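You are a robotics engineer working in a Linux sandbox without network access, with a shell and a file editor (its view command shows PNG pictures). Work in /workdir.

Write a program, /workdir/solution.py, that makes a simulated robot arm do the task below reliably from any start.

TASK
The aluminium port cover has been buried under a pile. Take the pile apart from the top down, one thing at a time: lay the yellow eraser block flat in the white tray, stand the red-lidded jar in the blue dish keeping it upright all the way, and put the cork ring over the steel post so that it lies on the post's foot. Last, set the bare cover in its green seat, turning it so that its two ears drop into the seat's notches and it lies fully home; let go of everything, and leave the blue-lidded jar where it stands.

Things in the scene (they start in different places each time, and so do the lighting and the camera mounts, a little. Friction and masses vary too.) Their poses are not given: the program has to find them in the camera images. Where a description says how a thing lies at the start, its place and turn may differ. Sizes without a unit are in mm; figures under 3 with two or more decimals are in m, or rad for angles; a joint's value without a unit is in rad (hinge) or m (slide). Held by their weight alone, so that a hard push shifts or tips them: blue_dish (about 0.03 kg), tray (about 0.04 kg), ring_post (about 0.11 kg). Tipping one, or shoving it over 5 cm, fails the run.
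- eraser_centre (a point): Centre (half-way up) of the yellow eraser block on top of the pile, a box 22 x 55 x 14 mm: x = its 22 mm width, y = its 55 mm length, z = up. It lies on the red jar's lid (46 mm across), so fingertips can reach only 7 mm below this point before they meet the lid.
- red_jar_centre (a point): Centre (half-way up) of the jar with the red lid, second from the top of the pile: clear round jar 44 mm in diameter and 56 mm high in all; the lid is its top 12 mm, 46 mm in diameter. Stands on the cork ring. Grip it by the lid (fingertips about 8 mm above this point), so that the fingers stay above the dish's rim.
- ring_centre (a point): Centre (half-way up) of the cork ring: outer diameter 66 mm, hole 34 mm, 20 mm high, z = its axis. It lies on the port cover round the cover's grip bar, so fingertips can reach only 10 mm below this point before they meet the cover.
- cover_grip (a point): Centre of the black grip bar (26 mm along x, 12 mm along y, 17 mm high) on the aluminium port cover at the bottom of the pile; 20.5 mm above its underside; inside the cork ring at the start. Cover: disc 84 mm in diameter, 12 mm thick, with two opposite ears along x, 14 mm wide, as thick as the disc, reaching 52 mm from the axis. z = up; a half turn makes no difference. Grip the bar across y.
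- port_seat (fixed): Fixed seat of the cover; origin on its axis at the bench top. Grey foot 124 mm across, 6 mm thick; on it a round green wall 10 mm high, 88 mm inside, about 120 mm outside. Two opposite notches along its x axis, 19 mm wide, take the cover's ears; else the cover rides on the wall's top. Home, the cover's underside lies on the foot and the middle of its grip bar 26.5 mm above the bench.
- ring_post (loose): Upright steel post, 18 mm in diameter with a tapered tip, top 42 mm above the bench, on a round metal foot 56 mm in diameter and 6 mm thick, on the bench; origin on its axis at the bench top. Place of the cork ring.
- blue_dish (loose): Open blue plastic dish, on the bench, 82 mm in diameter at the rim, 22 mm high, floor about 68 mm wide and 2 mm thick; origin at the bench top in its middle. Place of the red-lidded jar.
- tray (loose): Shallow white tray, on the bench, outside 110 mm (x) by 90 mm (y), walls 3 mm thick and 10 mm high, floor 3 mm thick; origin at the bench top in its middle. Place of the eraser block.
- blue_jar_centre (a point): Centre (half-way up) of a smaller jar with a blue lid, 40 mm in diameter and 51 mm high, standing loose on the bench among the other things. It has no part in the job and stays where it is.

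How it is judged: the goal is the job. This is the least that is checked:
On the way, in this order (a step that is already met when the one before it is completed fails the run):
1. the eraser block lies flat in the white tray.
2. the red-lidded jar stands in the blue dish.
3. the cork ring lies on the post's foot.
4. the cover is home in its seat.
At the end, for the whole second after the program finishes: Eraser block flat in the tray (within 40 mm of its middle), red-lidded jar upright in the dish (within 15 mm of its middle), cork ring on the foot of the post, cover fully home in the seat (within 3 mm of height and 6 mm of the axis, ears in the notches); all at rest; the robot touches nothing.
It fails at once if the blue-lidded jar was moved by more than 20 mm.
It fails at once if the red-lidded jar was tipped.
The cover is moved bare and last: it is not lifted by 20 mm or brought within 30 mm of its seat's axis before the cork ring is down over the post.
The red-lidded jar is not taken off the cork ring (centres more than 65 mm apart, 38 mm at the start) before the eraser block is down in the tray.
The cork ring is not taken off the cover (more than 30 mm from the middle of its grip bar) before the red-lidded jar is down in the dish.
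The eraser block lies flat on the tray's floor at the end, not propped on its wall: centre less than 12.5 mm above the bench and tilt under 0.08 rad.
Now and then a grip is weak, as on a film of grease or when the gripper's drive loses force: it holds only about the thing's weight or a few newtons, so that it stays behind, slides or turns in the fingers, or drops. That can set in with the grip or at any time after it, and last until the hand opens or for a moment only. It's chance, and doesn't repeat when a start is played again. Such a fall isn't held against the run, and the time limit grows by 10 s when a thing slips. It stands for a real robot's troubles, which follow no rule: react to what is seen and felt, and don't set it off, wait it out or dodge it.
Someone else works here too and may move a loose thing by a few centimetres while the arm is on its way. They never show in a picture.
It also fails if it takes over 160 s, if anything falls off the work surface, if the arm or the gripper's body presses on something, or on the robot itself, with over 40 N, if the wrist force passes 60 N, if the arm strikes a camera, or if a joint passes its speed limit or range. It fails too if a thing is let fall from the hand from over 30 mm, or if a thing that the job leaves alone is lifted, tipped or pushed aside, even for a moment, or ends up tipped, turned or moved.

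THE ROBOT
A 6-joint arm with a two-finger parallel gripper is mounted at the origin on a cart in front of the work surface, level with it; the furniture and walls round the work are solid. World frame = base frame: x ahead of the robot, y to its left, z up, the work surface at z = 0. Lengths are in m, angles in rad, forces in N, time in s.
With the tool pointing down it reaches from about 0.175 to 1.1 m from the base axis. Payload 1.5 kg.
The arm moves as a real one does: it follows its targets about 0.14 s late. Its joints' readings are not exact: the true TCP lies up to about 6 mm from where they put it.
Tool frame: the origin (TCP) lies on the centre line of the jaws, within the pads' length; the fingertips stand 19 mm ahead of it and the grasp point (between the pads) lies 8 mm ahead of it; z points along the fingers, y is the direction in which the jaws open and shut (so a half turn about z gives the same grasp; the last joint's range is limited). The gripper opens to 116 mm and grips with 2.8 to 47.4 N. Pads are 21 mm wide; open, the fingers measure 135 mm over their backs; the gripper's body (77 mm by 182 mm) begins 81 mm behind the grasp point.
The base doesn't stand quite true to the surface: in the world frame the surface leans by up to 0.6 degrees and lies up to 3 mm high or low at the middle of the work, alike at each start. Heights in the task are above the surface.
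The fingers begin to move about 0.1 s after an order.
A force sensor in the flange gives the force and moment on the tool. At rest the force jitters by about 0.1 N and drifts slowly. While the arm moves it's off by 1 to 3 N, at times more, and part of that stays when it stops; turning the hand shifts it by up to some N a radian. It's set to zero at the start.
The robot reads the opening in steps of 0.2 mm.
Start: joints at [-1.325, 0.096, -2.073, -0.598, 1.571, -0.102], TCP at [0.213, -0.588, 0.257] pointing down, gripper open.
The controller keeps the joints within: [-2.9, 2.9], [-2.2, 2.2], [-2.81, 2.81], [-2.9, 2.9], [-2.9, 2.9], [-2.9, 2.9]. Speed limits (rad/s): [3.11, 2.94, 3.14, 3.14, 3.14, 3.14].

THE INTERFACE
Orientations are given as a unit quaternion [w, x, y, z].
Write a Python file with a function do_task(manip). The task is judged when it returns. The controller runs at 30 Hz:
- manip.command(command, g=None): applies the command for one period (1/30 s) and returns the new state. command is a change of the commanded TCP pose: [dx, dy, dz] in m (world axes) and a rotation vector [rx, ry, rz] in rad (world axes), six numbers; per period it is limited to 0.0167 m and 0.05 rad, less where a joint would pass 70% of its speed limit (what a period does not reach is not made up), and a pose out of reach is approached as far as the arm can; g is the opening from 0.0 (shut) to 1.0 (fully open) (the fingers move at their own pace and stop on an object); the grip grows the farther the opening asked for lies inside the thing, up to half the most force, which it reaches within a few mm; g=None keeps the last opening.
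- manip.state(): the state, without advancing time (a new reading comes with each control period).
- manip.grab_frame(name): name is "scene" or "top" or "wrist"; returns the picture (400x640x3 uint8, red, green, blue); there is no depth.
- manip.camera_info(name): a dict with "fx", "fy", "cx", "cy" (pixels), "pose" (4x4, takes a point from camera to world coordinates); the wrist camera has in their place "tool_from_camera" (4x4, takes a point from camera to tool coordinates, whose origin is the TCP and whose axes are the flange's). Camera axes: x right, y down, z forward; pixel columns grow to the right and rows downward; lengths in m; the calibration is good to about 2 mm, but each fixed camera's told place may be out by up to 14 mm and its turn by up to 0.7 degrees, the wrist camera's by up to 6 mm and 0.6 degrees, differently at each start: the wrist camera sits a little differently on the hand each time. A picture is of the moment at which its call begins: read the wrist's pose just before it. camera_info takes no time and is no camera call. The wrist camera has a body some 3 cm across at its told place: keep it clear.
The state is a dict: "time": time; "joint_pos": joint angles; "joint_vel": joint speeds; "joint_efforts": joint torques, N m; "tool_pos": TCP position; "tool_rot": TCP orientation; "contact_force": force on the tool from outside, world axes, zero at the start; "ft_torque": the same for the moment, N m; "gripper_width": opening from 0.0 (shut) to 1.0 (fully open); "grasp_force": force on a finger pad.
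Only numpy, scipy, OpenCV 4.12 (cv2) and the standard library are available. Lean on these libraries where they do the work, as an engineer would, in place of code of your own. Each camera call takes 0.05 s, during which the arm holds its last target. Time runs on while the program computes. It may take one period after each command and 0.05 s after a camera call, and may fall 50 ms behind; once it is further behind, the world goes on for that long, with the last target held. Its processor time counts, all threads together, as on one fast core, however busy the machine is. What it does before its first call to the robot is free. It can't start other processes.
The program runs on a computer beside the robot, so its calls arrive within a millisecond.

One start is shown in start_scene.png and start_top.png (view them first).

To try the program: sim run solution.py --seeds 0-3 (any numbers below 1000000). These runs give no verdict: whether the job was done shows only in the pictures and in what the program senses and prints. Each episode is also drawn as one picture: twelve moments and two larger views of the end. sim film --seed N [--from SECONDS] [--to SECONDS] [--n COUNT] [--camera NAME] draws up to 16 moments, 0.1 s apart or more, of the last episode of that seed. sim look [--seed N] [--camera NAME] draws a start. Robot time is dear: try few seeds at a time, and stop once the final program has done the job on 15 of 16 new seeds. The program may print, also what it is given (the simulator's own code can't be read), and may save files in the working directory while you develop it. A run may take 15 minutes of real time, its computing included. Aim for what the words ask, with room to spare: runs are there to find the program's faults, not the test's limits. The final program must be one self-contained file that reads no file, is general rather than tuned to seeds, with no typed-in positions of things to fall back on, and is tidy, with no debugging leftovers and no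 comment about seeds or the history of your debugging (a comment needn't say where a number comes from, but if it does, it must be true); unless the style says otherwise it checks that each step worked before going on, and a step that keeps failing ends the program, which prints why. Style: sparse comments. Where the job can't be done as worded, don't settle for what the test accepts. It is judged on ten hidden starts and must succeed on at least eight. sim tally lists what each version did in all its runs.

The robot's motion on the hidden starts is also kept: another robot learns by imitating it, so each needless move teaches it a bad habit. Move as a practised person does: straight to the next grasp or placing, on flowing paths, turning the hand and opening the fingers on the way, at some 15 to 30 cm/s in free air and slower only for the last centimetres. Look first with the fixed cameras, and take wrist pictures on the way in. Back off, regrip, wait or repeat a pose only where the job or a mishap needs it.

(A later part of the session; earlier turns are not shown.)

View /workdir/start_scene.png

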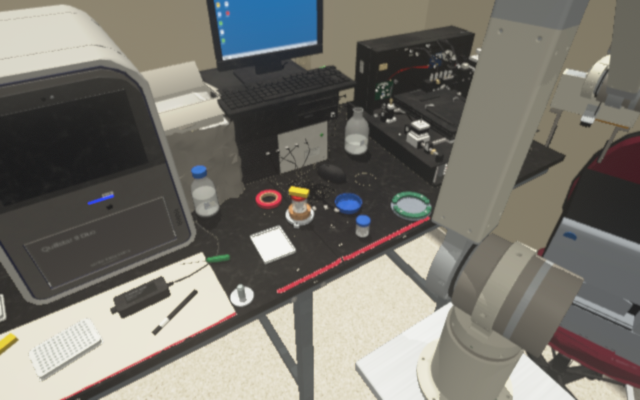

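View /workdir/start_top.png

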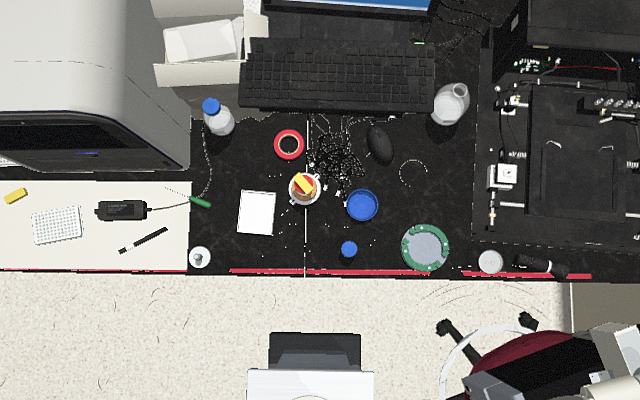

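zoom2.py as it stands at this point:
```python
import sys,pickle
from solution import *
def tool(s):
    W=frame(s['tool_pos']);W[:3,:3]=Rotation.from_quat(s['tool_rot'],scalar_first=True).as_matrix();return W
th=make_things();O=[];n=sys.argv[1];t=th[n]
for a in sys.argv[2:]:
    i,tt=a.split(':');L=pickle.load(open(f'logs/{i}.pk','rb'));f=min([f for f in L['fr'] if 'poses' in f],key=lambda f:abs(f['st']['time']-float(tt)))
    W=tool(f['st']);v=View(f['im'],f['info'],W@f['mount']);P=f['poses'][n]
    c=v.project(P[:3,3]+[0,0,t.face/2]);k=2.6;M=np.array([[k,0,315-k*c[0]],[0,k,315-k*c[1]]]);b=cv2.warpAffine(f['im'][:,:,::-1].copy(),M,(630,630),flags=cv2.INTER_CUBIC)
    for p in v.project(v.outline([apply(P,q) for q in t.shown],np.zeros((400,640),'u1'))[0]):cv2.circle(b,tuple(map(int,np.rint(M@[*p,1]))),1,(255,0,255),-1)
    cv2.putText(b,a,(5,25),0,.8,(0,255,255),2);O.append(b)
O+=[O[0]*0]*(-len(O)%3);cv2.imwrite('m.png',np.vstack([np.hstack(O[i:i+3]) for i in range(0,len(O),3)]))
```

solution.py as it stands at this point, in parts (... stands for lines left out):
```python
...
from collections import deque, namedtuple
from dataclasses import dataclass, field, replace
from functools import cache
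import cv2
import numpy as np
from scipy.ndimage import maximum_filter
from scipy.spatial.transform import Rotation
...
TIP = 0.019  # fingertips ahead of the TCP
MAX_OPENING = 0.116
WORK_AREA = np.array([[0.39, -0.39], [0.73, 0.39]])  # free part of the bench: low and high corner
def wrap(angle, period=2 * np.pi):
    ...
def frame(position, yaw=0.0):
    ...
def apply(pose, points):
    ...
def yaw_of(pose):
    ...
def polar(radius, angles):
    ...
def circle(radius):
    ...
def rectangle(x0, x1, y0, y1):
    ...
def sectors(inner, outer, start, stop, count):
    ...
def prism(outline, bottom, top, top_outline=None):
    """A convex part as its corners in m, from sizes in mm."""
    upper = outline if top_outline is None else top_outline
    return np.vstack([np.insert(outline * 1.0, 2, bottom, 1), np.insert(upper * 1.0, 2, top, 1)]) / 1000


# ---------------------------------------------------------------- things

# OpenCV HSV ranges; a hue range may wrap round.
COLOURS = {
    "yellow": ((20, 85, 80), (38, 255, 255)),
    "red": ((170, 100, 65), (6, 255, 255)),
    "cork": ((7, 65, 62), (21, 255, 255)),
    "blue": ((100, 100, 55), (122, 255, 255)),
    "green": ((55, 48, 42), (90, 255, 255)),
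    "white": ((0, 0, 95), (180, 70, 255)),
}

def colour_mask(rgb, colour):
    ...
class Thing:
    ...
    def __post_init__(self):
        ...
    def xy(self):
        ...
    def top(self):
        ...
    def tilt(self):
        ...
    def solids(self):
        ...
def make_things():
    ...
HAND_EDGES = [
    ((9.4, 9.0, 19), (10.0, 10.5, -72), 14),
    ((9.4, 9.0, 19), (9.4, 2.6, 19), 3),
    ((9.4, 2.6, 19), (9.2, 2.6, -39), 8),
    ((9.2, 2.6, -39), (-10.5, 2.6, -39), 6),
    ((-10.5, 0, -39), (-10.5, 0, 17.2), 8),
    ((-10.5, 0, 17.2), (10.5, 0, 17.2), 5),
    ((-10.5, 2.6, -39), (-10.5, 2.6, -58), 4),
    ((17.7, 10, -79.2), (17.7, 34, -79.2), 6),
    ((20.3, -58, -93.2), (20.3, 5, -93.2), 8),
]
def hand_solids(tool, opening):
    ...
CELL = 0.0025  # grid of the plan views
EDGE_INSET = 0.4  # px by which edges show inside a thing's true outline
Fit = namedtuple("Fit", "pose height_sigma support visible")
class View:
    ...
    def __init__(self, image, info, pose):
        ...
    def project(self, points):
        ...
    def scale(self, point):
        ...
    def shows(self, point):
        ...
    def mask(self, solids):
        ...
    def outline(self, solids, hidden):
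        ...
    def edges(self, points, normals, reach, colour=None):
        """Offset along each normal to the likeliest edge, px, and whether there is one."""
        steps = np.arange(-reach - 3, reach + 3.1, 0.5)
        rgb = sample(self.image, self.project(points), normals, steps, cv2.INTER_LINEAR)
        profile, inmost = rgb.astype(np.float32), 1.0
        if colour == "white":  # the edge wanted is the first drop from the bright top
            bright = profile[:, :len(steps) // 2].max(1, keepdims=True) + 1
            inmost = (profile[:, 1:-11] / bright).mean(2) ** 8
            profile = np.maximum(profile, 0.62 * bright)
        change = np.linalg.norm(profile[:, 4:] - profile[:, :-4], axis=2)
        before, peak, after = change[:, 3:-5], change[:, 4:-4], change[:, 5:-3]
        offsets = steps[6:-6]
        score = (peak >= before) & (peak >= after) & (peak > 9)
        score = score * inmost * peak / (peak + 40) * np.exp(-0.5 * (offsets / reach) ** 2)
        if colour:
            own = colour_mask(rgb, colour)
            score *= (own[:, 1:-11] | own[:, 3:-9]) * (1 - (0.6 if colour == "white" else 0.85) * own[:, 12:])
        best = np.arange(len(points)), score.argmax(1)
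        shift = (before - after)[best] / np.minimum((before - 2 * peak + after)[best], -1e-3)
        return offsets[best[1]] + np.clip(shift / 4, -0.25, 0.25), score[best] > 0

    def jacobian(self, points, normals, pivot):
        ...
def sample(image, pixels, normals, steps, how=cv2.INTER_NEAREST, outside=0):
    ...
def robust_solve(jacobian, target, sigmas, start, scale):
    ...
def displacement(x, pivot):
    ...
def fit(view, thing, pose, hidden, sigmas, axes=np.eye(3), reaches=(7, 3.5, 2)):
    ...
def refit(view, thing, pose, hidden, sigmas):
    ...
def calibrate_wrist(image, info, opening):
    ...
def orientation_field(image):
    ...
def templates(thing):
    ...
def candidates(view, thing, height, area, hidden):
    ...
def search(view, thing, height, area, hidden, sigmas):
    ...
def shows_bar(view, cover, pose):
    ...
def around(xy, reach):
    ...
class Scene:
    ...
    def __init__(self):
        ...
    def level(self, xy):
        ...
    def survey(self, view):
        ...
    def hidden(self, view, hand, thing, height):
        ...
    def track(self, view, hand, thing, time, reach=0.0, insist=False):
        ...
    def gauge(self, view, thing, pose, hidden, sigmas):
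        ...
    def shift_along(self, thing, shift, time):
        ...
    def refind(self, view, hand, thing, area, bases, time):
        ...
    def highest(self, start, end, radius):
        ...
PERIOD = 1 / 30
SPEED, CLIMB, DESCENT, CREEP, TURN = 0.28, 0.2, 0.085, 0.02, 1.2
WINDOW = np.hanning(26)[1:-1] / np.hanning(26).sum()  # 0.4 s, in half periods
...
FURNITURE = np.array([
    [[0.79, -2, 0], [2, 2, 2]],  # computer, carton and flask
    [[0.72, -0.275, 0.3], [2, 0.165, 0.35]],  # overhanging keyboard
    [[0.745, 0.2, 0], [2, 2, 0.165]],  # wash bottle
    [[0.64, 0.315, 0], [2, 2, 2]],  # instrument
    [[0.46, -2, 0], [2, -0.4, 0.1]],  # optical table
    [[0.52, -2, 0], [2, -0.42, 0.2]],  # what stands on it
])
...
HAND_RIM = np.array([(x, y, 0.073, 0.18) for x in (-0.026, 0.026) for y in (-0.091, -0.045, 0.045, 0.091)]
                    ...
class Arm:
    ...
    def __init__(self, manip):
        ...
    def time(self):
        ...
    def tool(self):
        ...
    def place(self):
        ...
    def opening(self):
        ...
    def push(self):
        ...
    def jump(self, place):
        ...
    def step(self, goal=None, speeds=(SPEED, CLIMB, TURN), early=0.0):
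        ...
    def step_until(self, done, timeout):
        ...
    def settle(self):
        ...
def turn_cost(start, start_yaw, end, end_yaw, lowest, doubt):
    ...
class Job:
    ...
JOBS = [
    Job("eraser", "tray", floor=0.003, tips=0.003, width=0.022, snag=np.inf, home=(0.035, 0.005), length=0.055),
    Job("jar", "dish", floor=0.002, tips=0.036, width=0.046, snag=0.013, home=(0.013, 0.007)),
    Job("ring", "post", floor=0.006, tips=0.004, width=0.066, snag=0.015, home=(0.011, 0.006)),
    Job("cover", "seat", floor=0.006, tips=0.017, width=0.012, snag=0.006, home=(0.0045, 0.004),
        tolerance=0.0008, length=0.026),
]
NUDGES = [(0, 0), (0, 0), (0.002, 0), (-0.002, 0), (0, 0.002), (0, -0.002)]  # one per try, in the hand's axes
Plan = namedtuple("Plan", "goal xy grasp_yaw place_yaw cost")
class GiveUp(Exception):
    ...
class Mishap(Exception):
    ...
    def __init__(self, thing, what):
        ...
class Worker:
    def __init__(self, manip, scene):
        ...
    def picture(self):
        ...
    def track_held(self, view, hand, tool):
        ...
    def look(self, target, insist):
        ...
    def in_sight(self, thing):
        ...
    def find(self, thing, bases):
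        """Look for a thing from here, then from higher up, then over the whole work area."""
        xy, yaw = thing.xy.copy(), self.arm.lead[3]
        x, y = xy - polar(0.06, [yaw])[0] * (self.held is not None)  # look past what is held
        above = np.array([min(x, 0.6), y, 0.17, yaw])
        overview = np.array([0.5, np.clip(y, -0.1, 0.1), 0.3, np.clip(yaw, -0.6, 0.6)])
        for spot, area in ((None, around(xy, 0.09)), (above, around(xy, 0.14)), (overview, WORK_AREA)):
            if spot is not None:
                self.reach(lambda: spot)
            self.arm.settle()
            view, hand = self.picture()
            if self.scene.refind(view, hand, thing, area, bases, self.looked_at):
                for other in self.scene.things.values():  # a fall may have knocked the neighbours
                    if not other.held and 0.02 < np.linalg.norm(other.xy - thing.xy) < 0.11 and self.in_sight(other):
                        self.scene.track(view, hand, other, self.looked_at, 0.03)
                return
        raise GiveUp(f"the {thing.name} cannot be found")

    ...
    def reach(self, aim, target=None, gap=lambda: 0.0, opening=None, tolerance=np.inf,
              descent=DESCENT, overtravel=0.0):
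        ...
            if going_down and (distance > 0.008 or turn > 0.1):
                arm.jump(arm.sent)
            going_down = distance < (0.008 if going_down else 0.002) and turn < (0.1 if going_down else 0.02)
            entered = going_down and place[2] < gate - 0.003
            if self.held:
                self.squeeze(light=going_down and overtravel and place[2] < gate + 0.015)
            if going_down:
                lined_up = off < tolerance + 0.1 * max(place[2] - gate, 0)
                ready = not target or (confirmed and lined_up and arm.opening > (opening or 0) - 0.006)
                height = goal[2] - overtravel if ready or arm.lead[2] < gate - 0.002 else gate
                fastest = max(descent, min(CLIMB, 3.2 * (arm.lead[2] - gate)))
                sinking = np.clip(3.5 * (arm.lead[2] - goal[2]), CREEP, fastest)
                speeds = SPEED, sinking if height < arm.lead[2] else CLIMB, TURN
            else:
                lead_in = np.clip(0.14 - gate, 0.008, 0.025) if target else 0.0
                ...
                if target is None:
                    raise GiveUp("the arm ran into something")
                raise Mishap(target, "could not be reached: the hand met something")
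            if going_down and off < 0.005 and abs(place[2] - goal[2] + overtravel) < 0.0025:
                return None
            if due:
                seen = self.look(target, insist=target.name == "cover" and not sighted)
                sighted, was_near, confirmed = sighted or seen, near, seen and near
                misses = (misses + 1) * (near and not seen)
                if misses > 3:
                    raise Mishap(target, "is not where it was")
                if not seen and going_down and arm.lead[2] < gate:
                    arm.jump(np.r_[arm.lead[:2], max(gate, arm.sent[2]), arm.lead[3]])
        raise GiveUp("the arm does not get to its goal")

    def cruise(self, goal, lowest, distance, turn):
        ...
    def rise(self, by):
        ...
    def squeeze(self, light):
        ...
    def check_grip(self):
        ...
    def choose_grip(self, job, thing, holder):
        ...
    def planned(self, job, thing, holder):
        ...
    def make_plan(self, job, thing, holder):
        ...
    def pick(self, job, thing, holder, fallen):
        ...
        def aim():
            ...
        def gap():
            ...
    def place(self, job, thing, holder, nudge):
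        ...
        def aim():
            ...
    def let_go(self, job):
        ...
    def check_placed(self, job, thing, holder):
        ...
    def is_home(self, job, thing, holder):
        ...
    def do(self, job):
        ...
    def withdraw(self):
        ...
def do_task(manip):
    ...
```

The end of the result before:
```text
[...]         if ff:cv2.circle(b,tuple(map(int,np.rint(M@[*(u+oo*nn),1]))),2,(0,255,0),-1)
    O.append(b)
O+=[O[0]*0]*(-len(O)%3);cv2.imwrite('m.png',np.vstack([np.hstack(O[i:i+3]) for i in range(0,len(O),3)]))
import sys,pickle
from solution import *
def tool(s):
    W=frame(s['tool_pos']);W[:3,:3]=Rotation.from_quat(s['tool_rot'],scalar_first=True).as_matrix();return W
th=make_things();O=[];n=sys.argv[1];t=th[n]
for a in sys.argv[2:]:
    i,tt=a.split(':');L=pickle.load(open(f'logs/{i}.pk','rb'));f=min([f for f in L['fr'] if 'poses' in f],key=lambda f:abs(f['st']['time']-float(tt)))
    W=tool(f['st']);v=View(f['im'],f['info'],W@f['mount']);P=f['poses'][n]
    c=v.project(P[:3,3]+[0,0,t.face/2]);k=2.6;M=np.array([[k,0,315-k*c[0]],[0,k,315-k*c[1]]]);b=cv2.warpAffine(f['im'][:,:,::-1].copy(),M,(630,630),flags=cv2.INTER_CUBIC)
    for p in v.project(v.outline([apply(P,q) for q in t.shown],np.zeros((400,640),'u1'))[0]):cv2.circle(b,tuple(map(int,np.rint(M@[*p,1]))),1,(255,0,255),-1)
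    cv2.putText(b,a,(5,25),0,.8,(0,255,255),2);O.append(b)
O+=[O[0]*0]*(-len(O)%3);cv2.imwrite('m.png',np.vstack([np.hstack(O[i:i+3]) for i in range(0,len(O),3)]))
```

```bash
cd /workdir && python3 show.py 48 t 14 22; python3 show.py 47 t 19 26; python3 show.py 47 s 22.3 23.4; python3 zoom2.py seat 47:22.2 47:22.5 47:22.8 47:23.7 47:24.1 47:25.3; cp m.png m0.png; python3 show.py 48 i 15 21
```

View /workdir/m.png

View /workdir/m0.png

```text
15.62 [ 604.4 -113.   103. ] post False [458.8 263.5   4.4] 0.0 lev 4.6 (array([-0.1,  0.1, 24.3]), array([-0., -0.])) ['cover', 'seat']
16.21 [545.3  41.7 106.6] post True [458.9 263.4   4.5] 0.0 lev 4.3 (array([-0.1,  0. , 24.4]), array([-0., -0.])) ['cover', 'tray', 'post', 'blue jar']
16.76 [491.7 187.3 106.8] post True [458.8 265.4   4.8] 0.0 lev 4.4 (array([-0.2, -0. , 24.4]), array([-0., -0.])) ['tray', 'post']
16.94 [471.7 232.9 106.6] post True [458.8 266.1   4.8] 0.0 lev 4.8 (array([-0.2,  0.1, 24.6]), array([-0., -0.])) ['eraser', 'tray', 'post']
17.29 [459.2 264.9  85. ] post False [458.8 266.1   4.8] 0.0 lev 4.7 (array([-0.3,  0. , 25. ]), array([-0., -0.])) ['eraser', 'tray']
17.64 [459.2 265.5  78.8] post False [458.8 266.1   4.8] 0.0 lev 4.7 (array([-0.3,  0. , 24.9]), array([-0., -0.])) ['eraser', 'tray']
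17.99 [458.8 266.   80.6] post False [458.8 266.1   4.8] 0.0 lev 4.7 (array([-0.3,  0. , 24.9]), array([-0., -0.])) ['eraser', 'tray']
18.34 [458.8 266.   80.7] post False [458.8 266.1   4.8] 0.0 lev 4.7 (array([-0.3, -0. , 25.1]), array([-0., -0.])) ['eraser', 'tray']
19.24 [492.8 315.1 168.5] None None   lev 4.6 (array([-0.1, -0. , 24.4]), array([-0., -0.])) ['eraser', 'tray', 'post']
19.79 [477.9 295.5 144.4] post False [458.8 266.    5.8] 0.0 lev 4.6 (array([ 0.1, -0.1, 24.4]), array([-0., -0.])) ['eraser', 'tray']
20.14 [460.6 271.1 100.7] post False [458.8 266.    5.8] 0.0 lev 5.3 (array([-0.3,  0.1, 25.1]), array([-0., -0.])) ['eraser', 'tray']
20.49 [458.8 266.8  82. ] post False [458.8 266.    5.8] 0.0 lev 4.9 (array([-0.2,  0.1, 24.9]), array([-0., -0.])) ['eraser', 'tray']
20.84 [458.8 265.7  81.8] post False [458.8 266.    5.8] 0.0 lev 4.9 (array([-0.3,  0.1, 24.9]), array([-0., -0.])) ['eraser', 'tray']
21.88 [463.3 322.7 167.8] None None   lev 5.1 (array([-0.2,  0.1, 24.6]), array([-0., -0.])) ['tray', 'post']
19.08 [588.4 -50.1  90.4] cover True [506.   18.9   9.1] 160.0 lev 5.7  ['ring', 'cover']
19.37 [560.7 -27.3  90.8] cover True [506.3  19.9   9.5] 160.2 lev 5.7  ['ring', 'cover']
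19.72 [523.9   3.7  91.3] cover True [504.4  22.9   6.6] 159.8 lev 4.5  ['cover']
20.07 [507.2  21.3  79.6] cover True [504.8  23.    4. ] 159.0 lev 3.8  ['cover', 'seat']
21.52 [503.7  23.7  49.2] seat True [590.2 160.3   8.3] 8.6 lev 4.2 (array([ 2. , -0.2, 35.3]), array([-0.2,  0.1])) ['seat']
22.07 [565.6 118.8  96.6] seat True [592.5 166.3   5.8] 10.4 lev 5.2 (array([ 2. , -0.2, 35.2]), array([-0.2,  0.1])) ['seat']
22.47 [588.5 161.9  74.6] seat True [590.6 161.7   5.6] 8.4 lev 4.2 (array([ 2. , -0.1, 34.9]), array([-0.2,  0.1])) ['seat']
22.82 [591.3 164.8  65.2] seat True [590.6 161.5   6. ] 8.1 lev 4.6 (array([ 2.1, -0.2, 34.8]), array([-0.2,  0.1])) ['seat']
23.67 [589.6 161.2  71.8] None None   lev 4.6 (array([ 2.2, -0.3, 34.9]), array([-0.2,  0.1])) ['seat']
23.87 [589.6 161.2  76.8] seat True [590.2 161.3   5.8] 8.0 lev 4.4 (array([ 2.2, -0.3, 35. ]), array([-0.2,  0. ])) ['seat']
24.22 [588.4 161.   66.9] seat True [590.  161.3   4.8] 8.1 lev 4.0 (array([ 2.2, -0.3, 35. ]), array([-0.2,  0. ])) ['seat']
25.23 [587.5 160.3  45.9] None None   lev 4.5  ['seat']
22.30 [587.  155.   90.4] [589.8 162.7  76.6] [590.6 165.7  65.2] [-0.8  2.9 -0.8] 11.8 23.7
22.33 [587.3 157.   87.3] [590.2 163.6  74. ] [590.6 165.7  65.2] [-1.   3.3 -1.2] 11.8 23.7
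22.37 [587.3 158.6  83.9] [590.5 164.5  71.6] [590.6 165.7  65.2] [-1.3  3.2 -1.3] 11.8 23.7
22.40 [587.7 159.9  80.6] [590.8 165.3  69.5] [590.6 165.7  65.2] [-1.2  3.6 -0.8] 11.8 23.7
22.43 [588.1 161.   77.5] [591.  165.8  67.9] [590.6 165.7  65.2] [-0.5  3.1 -1.3] 11.8 23.7
22.47 [588.5 161.9  74.6] [591.2 166.2  65.9] [590.6 165.7  65.2] [-0.4  2.8 -1.2] 11.8 23.7
22.55 [589.1 163.6  68.7] [591.2 166.2  65.3] [588.7 161.2  61.9] [-0.9  3.6 -2.2] 11.8 23.7
22.58 [589.3 164.1  67.1] [591.1 166.   65.1] [588.7 161.2  60.1] [-0.8  3.8 -1.4] 11.8 23.7
22.62 [589.5 164.4  66.1] [590.9 165.6  64.8] [588.7 161.2  58.6] [-1.1  3.6 -1.3] 11.8 17.4
22.65 [589.8 164.5  65.5] [590.7 165.   64.3] [588.7 161.2  57.2] [-1.3  3.6 -1.2] 12.0 13.7
22.68 [590.  164.6  65.3] [590.4 164.4  63.6] [588.7 161.2  56. ] [-0.9  2.9 -1.2] 12.0 13.1
22.72 [590.3 164.6  65.2] [590.1 163.6  62.6] [588.7 161.2  54.9] [-1.3  3.2 -1.5] 12.0 13.0
22.75 [590.6 164.7  65.3] [589.8 163.   61.4] [588.7 161.2  53.9] [-1.   3.1 -1.2] 12.0 13.0
22.78 [591.  164.8  65.3] [589.6 162.4  60. ] [588.7 161.2  53.1] [-1.1  2.6 -1.2] 12.0 13.0
22.82 [591.3 164.8  65.2] [589.4 161.8  57.3] [588.7 161.2  51.6] [-0.8  2.9 -0.8] 12.0 13.0
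22.90 [592.  164.9  63.5] [589.3 161.7  55.5] [588.6 161.   50.6] [-0.9  2.9 -0.8] 12.0 13.0
22.93 [592.  164.9  62.4] [589.3 161.7  54.4] [588.6 161.   49.9] [-1.1  2.9 -0.9] 12.0 13.0
22.97 [592.  164.9  61.2] [589.3 161.7  53.5] [588.6 161.   49.3] [-0.9  3.3 -1. ] 12.0 13.0
23.00 [591.9 164.9  59.9] [589.3 161.7  52.7] [588.6 161.   48.6] [-1.1  3.6 -1.6] 12.0 13.0
23.03 [591.9 164.7  58.7] [589.3 161.7  51.9] [588.6 161.   47.9] [-0.7  3.3 -1.4] 12.0 13.0
23.07 [592.  164.4  57.5] [589.3 161.6  51.1] [588.6 161.   47.3] [-0.8  2.8 -1.6] 12.0 13.0
23.10 [592.  164.1  56.5] [589.3 161.6  50.4] [588.6 161.   46.6] [-1.5  2.9  0.2] 12.0 13.0
23.13 [592.1 163.7  55.6] [589.2 161.6  49.8] [588.6 161.   45.9] [-0.7  2.5 -1.7] 12.0 13.1
23.17 [591.9 163.3  54.6] [589.2 161.6  49.1] [588.6 161.   45.3] [-1.   2.9  0.5] 12.0 13.1
23.20 [591.5 162.9  53.6] [589.2 161.6  48.4] [588.6 161.   44.6] [-3.8  0.4  4.8] 12.0 13.3
23.23 [591.3 162.5  52.8] [589.2 161.6  54.1] [588.6 161.   60.8] [-3.7  0.2  5.7] 12.0 14.2
23.27 [590.9 162.1  52.1] [589.2 161.6  54.3] [588.6 161.   67.4] [ 0.7  2.1 -1. ] 12.0 12.1
23.30 [590.5 161.9  51.8] [589.2 161.6  54.8] [588.6 161.   74.1] [ 0.1  3.2 -0.8] 12.0 13.0
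23.33 [590.1 161.7  51.6] [589.2 161.6  56. ] [588.6 161.   75.4] [-0.8  3.4 -1.7] 12.0 13.1
23.37 [589.9 161.5  51.7] [589.2 161.5  57.9] [588.6 161.   75.4] [-0.5  3.7 -1.8] 12.0 13.1
23.40 [589.5 161.4  52. ] [589.2 161.5  60.5] [588.6 161.   75.4] [-0.6  3.4 -2.1] 12.0 13.1
```

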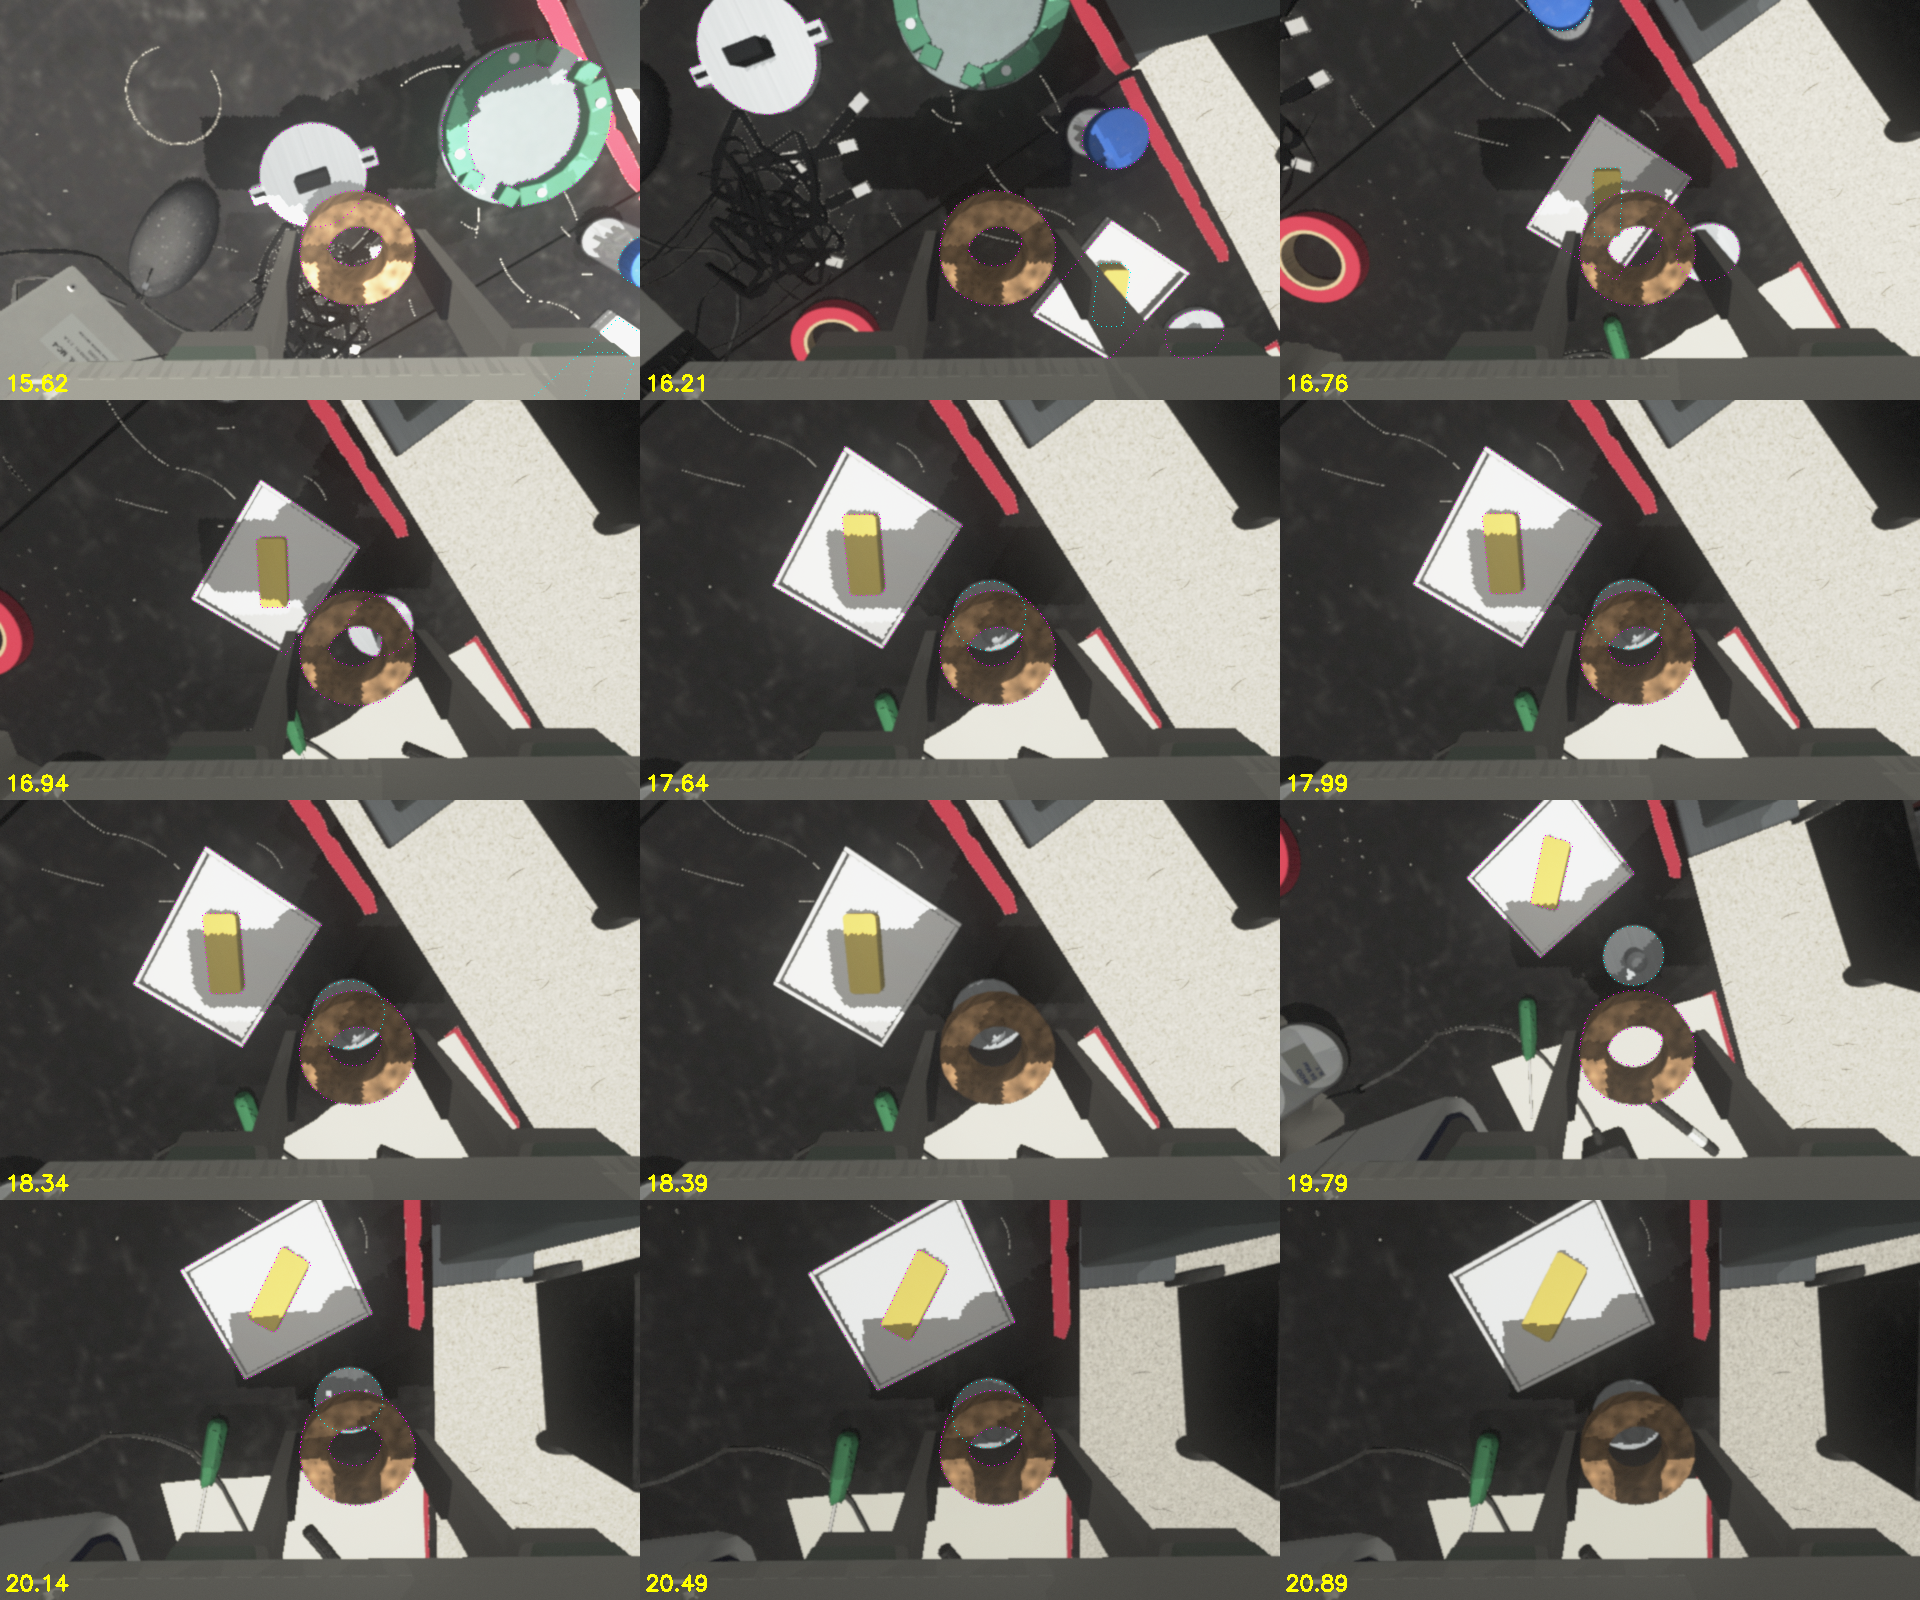

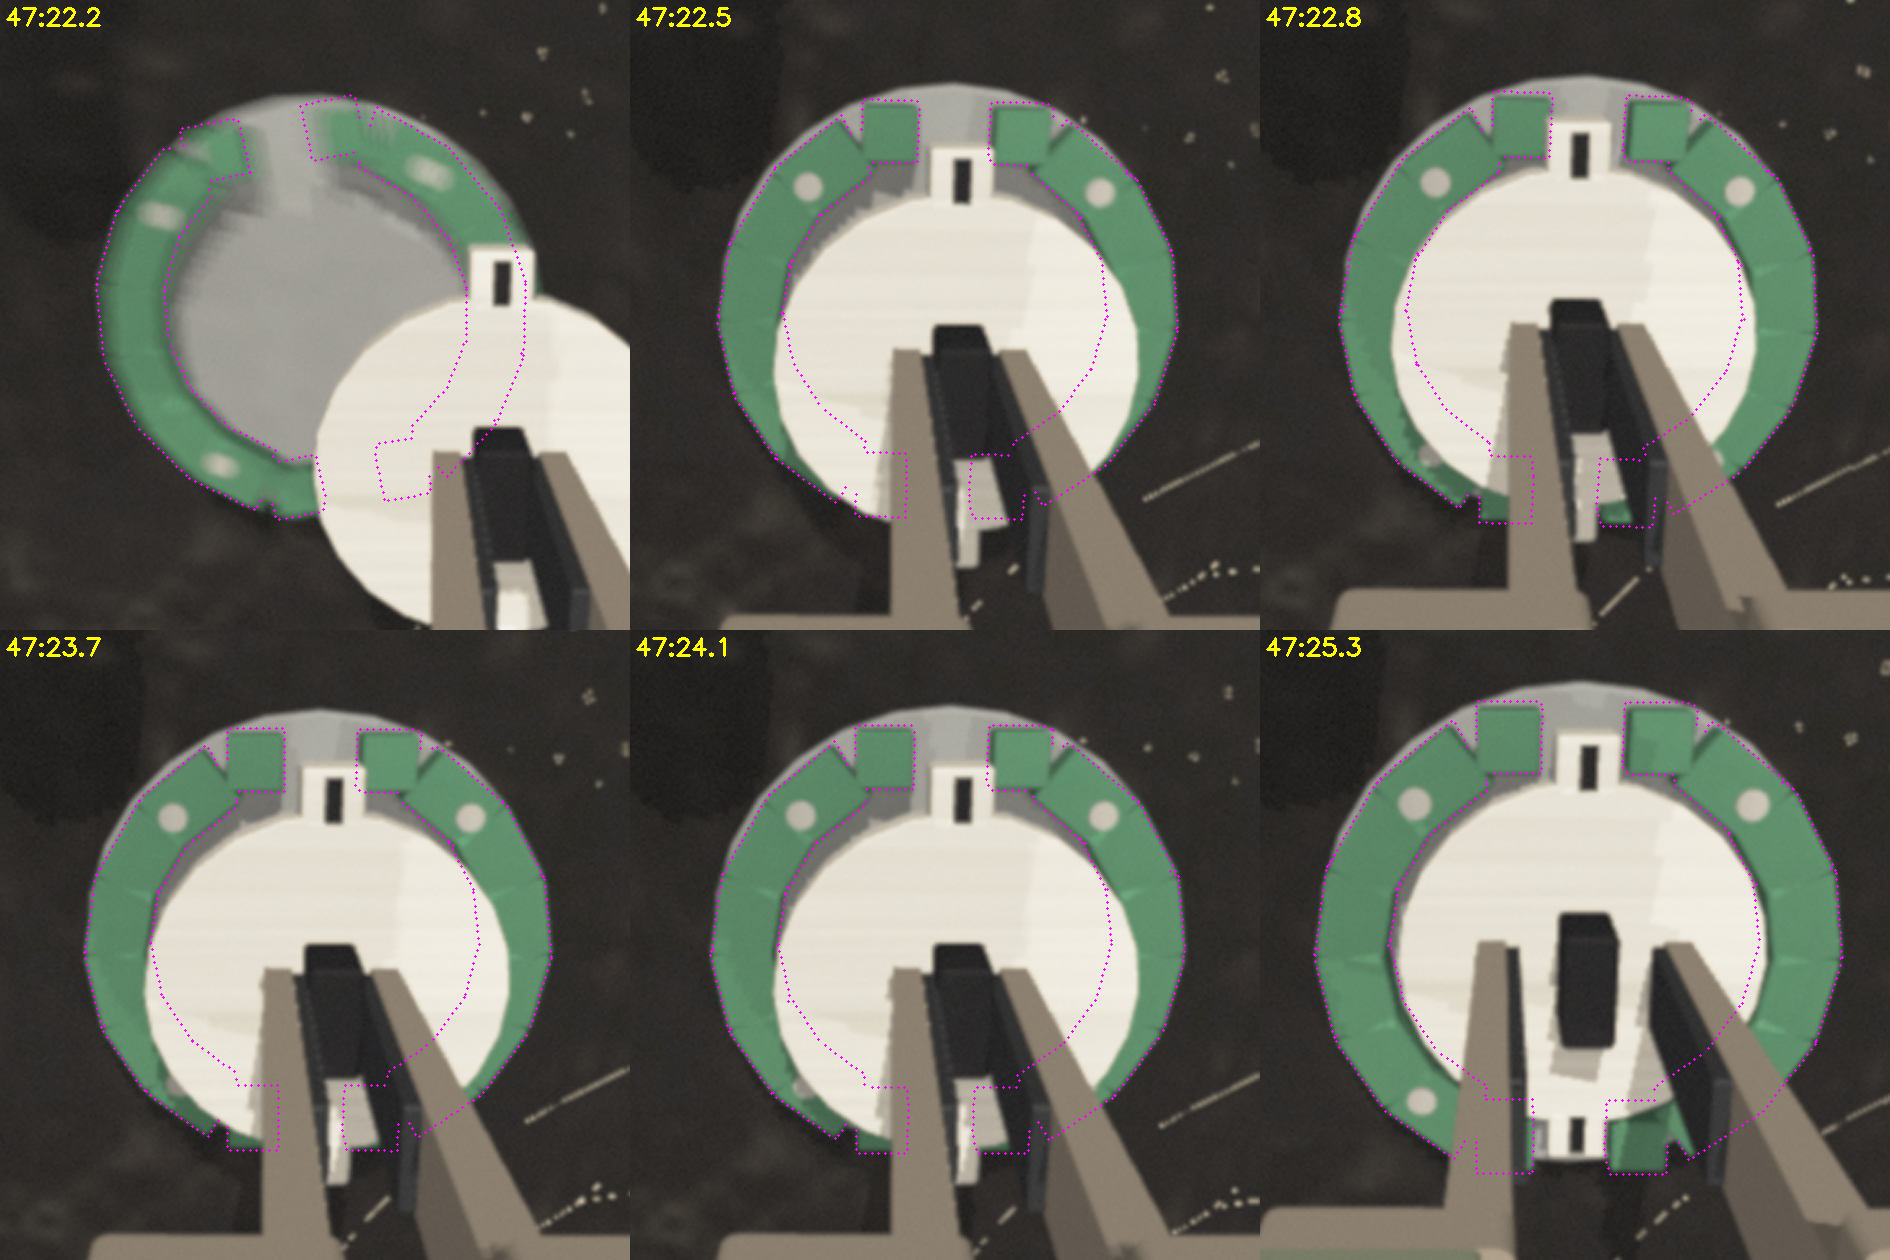

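```bash
cd /workdir && cat > lag.py <<'E'
import pickle,numpy as np
from solution import *
def tool(s):
    W=frame(s['tool_pos']);W[:3,:3]=Rotation.from_quat(s['tool_rot'],scalar_first=True).as_matrix();return W
R={}
for n in [*range(20,41),46,47,48]:
    L=pickle.load(open(f'logs/{n}.pk','rb'));S=[s[0] for s in L['st']];T=np.array([s['time'] for s in S]);F=[f for f in L['fr'] if f.get('ok')==True]
    for name in('eraser','jar','ring','cover','dish','post','seat'):
        G=[f for f in F if f['target']==name]
        if not G:continue
        ref=G[-1]['poses'][name][:3,3]
        for f in G[:-1]:
            k=np.searchsorted(T,f['st']['time']-1e-6);a,b=S[k-1],S[k]
            if G[-1]['st']['time']-b['time']>1.6:continue
            v=(apply(tool(b)@np.linalg.inv(tool(a)),ref)-ref)[:2]/(b['time']-a['time']);e=(f['poses'][name][:3,3]-ref)[:2]
            sp=np.linalg.norm(v)
            if sp>.15 and np.linalg.norm(e)<.012:R.setdefault(name,[]).append((e@v/sp**2*1000,n))
for n,r in R.items():print(n,len(r),np.percentile([x[0] for x in r],[10,25,50,75,90]).round(1))
A=np.array(sum(R.values(),[]));print({int(n):round(float(np.median(A[A[:,1]==n,0])),1) for n in np.unique(A[:,1])})
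E
python3 lag.py; python3 - <<'E'
import pickle,numpy as np,cv2
L=pickle.load(open('/workdir/logs/48.pk','rb'))
f=min(L['fr'],key=lambda f:abs(f['st']['time']-17.64));h=cv2.cvtColor(f['im'],cv2.COLOR_RGB2HSV);print(h[170:195:2,350])
E
```

```text
eraser 42 [-2.2 -0.8  2.9  8.2 14.1]
jar 35 [-2.9 -1.8 -0.4  1.6  8.8]
ring 42 [-2.7 -1.3  0.5  7.6 16.3]
cover 39 [-6.6 -3.1 -1.6 -0.1  4. ]
dish 32 [-2.3 -2.  -0.5  1.5  5.8]
post 32 [-7.5 -5.3 -2.1 -0.3  4.4]
seat 28 [-3.3 -1.5 -0.   3.  13. ]
{20: -0.2, 21: 9.4, 22: -1.0, 23: -1.4, 24: 17.4, 25: -2.0, 26: -0.5, 27: 2.4, 28: 6.1, 29: -0.4, 30: -0.5, 31: -1.3, 33: -1.8, 34: 12.1, 35: 5.0, 36: -1.8, 37: -1.6, 38: -1.9, 39: 0.2, 40: 5.1, 46: 7.2, 47: 6.7, 48: -1.4}
[[170  23  34]
 [ 18  38  34]
 [ 15  16  31]
 [ 10  26  30]
 [  0   9  29]
 [ 90   7  69]
 [  0   0  91]
 [  0   0  88]
 [ 90   8  90]
 [ 90   3  89]
 [ 30   6  86]
 [ 15  81  82]
 [ 15  98  78]]
```

```bash
cd /workdir && cp solution.py old.py && python3 - <<'E'
exec(open('ed.py').read())
rep('''    "white": ((0, 0, 95), (180, 70, 255)),
''','''    "white": ((0, 0, 95), (180, 70, 255)),
    "shaded white": ((0, 0, 60), (180, 70, 255)),
''')
rep('''            own = colour_mask(rgb, colour)
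            score *= (own[:, 1:-11] | own[:, 3:-9]) * (1 - (0.6 if colour == "white" else 0.85) * own[:, 12:])
''','''            own = colour_mask(rgb, colour)
            inner, beyond = (colour_mask(rgb, "shaded white"), 0.6) if colour == "white" else (own, 0.85)
            score *= (inner[:, 1:-11] | inner[:, 3:-9]) * (1 - beyond * own[:, 12:])
''')
rep('''                lined_up = off < tolerance + 0.1 * max(place[2] - gate, 0)
''','''                pending = np.hypot(*(goal + arm.trim - arm.sent)[:2])
                lined_up = max(off, pending) < tolerance + 0.1 * max(place[2] - gate, 0)
''')
rep('''                sighted, was_near, confirmed = sighted or seen, near, seen and near
''','''                if self.held and np.isinf(tolerance):  # what is held may hide a target that was just seen
                    seen = seen or arm.time - target.seen_at < 2.0
                sighted, was_near, confirmed = sighted or seen, near, seen and near
''')
save()
E
cat > t7.py <<'E'
import pickle,numpy as np,old,solution as new
from scipy.spatial.transform import Rotation
def tool(s):
    W=new.frame(s['tool_pos']);W[:3,:3]=Rotation.from_quat(s['tool_rot'],scalar_first=True).as_matrix();return W
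SC={m:m.Scene() for m in(old,new)};R={};rng=np.random.default_rng(0)
for n in [*range(24,41),46,47,48]:
    L=pickle.load(open(f'logs/{n}.pk','rb'))
    for f in L['fr']:
        name=f.get('target')
        if name not in('post','cover','tray') or np.linalg.norm(f['poses'][name][:2,3]-f['st']['tool_pos'][:2])>.1:continue
        r=[];a=rng.uniform(0,7)
        for m,sc in SC.items():
            W=tool(f['st']);v=m.View(f['im'],f['info'],W@f['mount'])
            for k,t in sc.things.items():t.pose=f['poses'][k]
            t=sc.things[name];hand=m.hand_solids(W,f['st']['gripper_width']*.116)+(sc.things[f['held']].solids() if f['held'] else [])
            h=sc.hidden(v,hand,t,t.pose[2,3]);sg=np.array([.006,.006,.002,0,0,.2*t.oblong])
            x=m.refit(v,t,t.pose,h,sg);y=m.refit(v,t,m.frame((.035*np.cos(a),.035*np.sin(a),0))@t.pose,h,sg)
            r+=[x.support,np.linalg.norm((x.pose-t.pose)[:2,3])*1000,y.support*(y.visible>.12)]
        R.setdefault(name,[]).append(r)
for k,r in R.items():
    r=np.array(r);print(k,len(r),'miss old/new',(r[:,0]<.55).sum(),(r[:,3]<.55).sum(),'shift p50/max',np.percentile(r[:,[1,4]],[50,95,100],axis=0).round(1).tolist(),'false',(r[:,2]>.55).sum(),(r[:,5]>.55).sum())
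E
python3 t7.py; python3 t4.py
```

```text
tray 48 miss old/new 0 0 shift p50/max [[0.1, 0.1], [0.3, 0.3], [0.9, 0.9]] false 0 0
post 66 miss old/new 21 1 shift p50/max [[0.2, 0.2], [0.9, 1.1], [1.9, 1.2]] false 0 0
cover 66 miss old/new 0 0 shift p50/max [[0.0, 0.1], [3.8, 3.8], [4.2, 4.2]] false 0 0
0.3476753439999811
eraser [ 0.446 -0.312] [0.676 0.323]
jar [ 0.446 -0.312] [0.676 0.323]
ring [ 0.446 -0.312] [0.676 0.323]
cover [ 0.445 -0.311] [0.675 0.323]
tray [ 0.441 -0.347] [0.675 0.302]
dish [ 0.436 -0.335] [0.693 0.333]
post [ 0.42  -0.358] [0.682 0.355]
seat [ 0.443 -0.328] [0.654 0.303]
blue jar [ 0.422 -0.32 ] [0.66  0.331]
```

```bash
cd /workdir && python3 - <<'E'
exec(open('ed.py').read())
rep("above = np.array([min(x, 0.6), y, 0.17, yaw])","above = np.array([min(x, 0.6 if y < 0.22 else 0.53), y, 0.17, yaw])  # clear of the furniture")
save()
E
sim run solution.py --seeds 1002-1007; md5sum solution.py
```

```text
seed 1002: ran (26.55 s, 0.33 s of it while the program computed)
  peaks (forces smoothed over 0.04 s; joint_speed as a share of its limit): {'wrist_N': 17.05, 'joint_speed': 0.39}
  printed:
    done
seed 1003: ran (26.75 s, 0.33 s of it while the program computed)
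  peaks (forces smoothed over 0.04 s; joint_speed as a share of its limit): {'wrist_N': 20.19, 'joint_speed': 0.55}; upsets: ['tray was moved 34 mm at 4.4 s']
  printed:
    done
seed 1004: ran (26.87 s, 0.33 s of it while the program computed)
  peaks (forces smoothed over 0.04 s; joint_speed as a share of its limit): {'wrist_N': 10.74, 'joint_speed': 0.52}; upsets: ['tray was moved 32 mm at 4.5 s']
  printed:
    done
seed 1005: ran (25.6 s, 0.32 s of it while the program computed)
  peaks (forces smoothed over 0.04 s; joint_speed as a share of its limit): {'wrist_N': 16.98, 'joint_speed': 0.5}
  printed:
    done
seed 1006: ran (29.55 s, 0.35 s of it while the program computed)
  peaks (forces smoothed over 0.04 s; joint_speed as a share of its limit): {'wrist_N': 17.14, 'joint_speed': 0.44}; upsets: ['tray was moved 27 mm at 5.5 s']
  printed:
    21.8 s: the cover slipped from the fingers
    done
seed 1007: ran (27.23 s, 0.32 s of it while the program computed)
  peaks (forces smoothed over 0.04 s; joint_speed as a share of its limit): {'wrist_N': 25.33, 'joint_speed': 0.54}; upsets: ['tray was moved 19 mm at 2.1 s']
  printed:
    done
seed 1002 drawn, picture: /workdir/pics/film_63_1002.png
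seed 1003 drawn, picture: /workdir/pics/film_63_1003.png
seed 1004 drawn, picture: /workdir/pics/film_63_1004.png
seed 1005 drawn, picture: /workdir/pics/film_63_1005.png
seed 1006 drawn, picture: /workdir/pics/film_63_1006.png
seed 1007 drawn, picture: /workdir/pics/film_63_1007.png
6 run
46202f78d6d7f2cfcec0c76da246c0ba  solution.py
```

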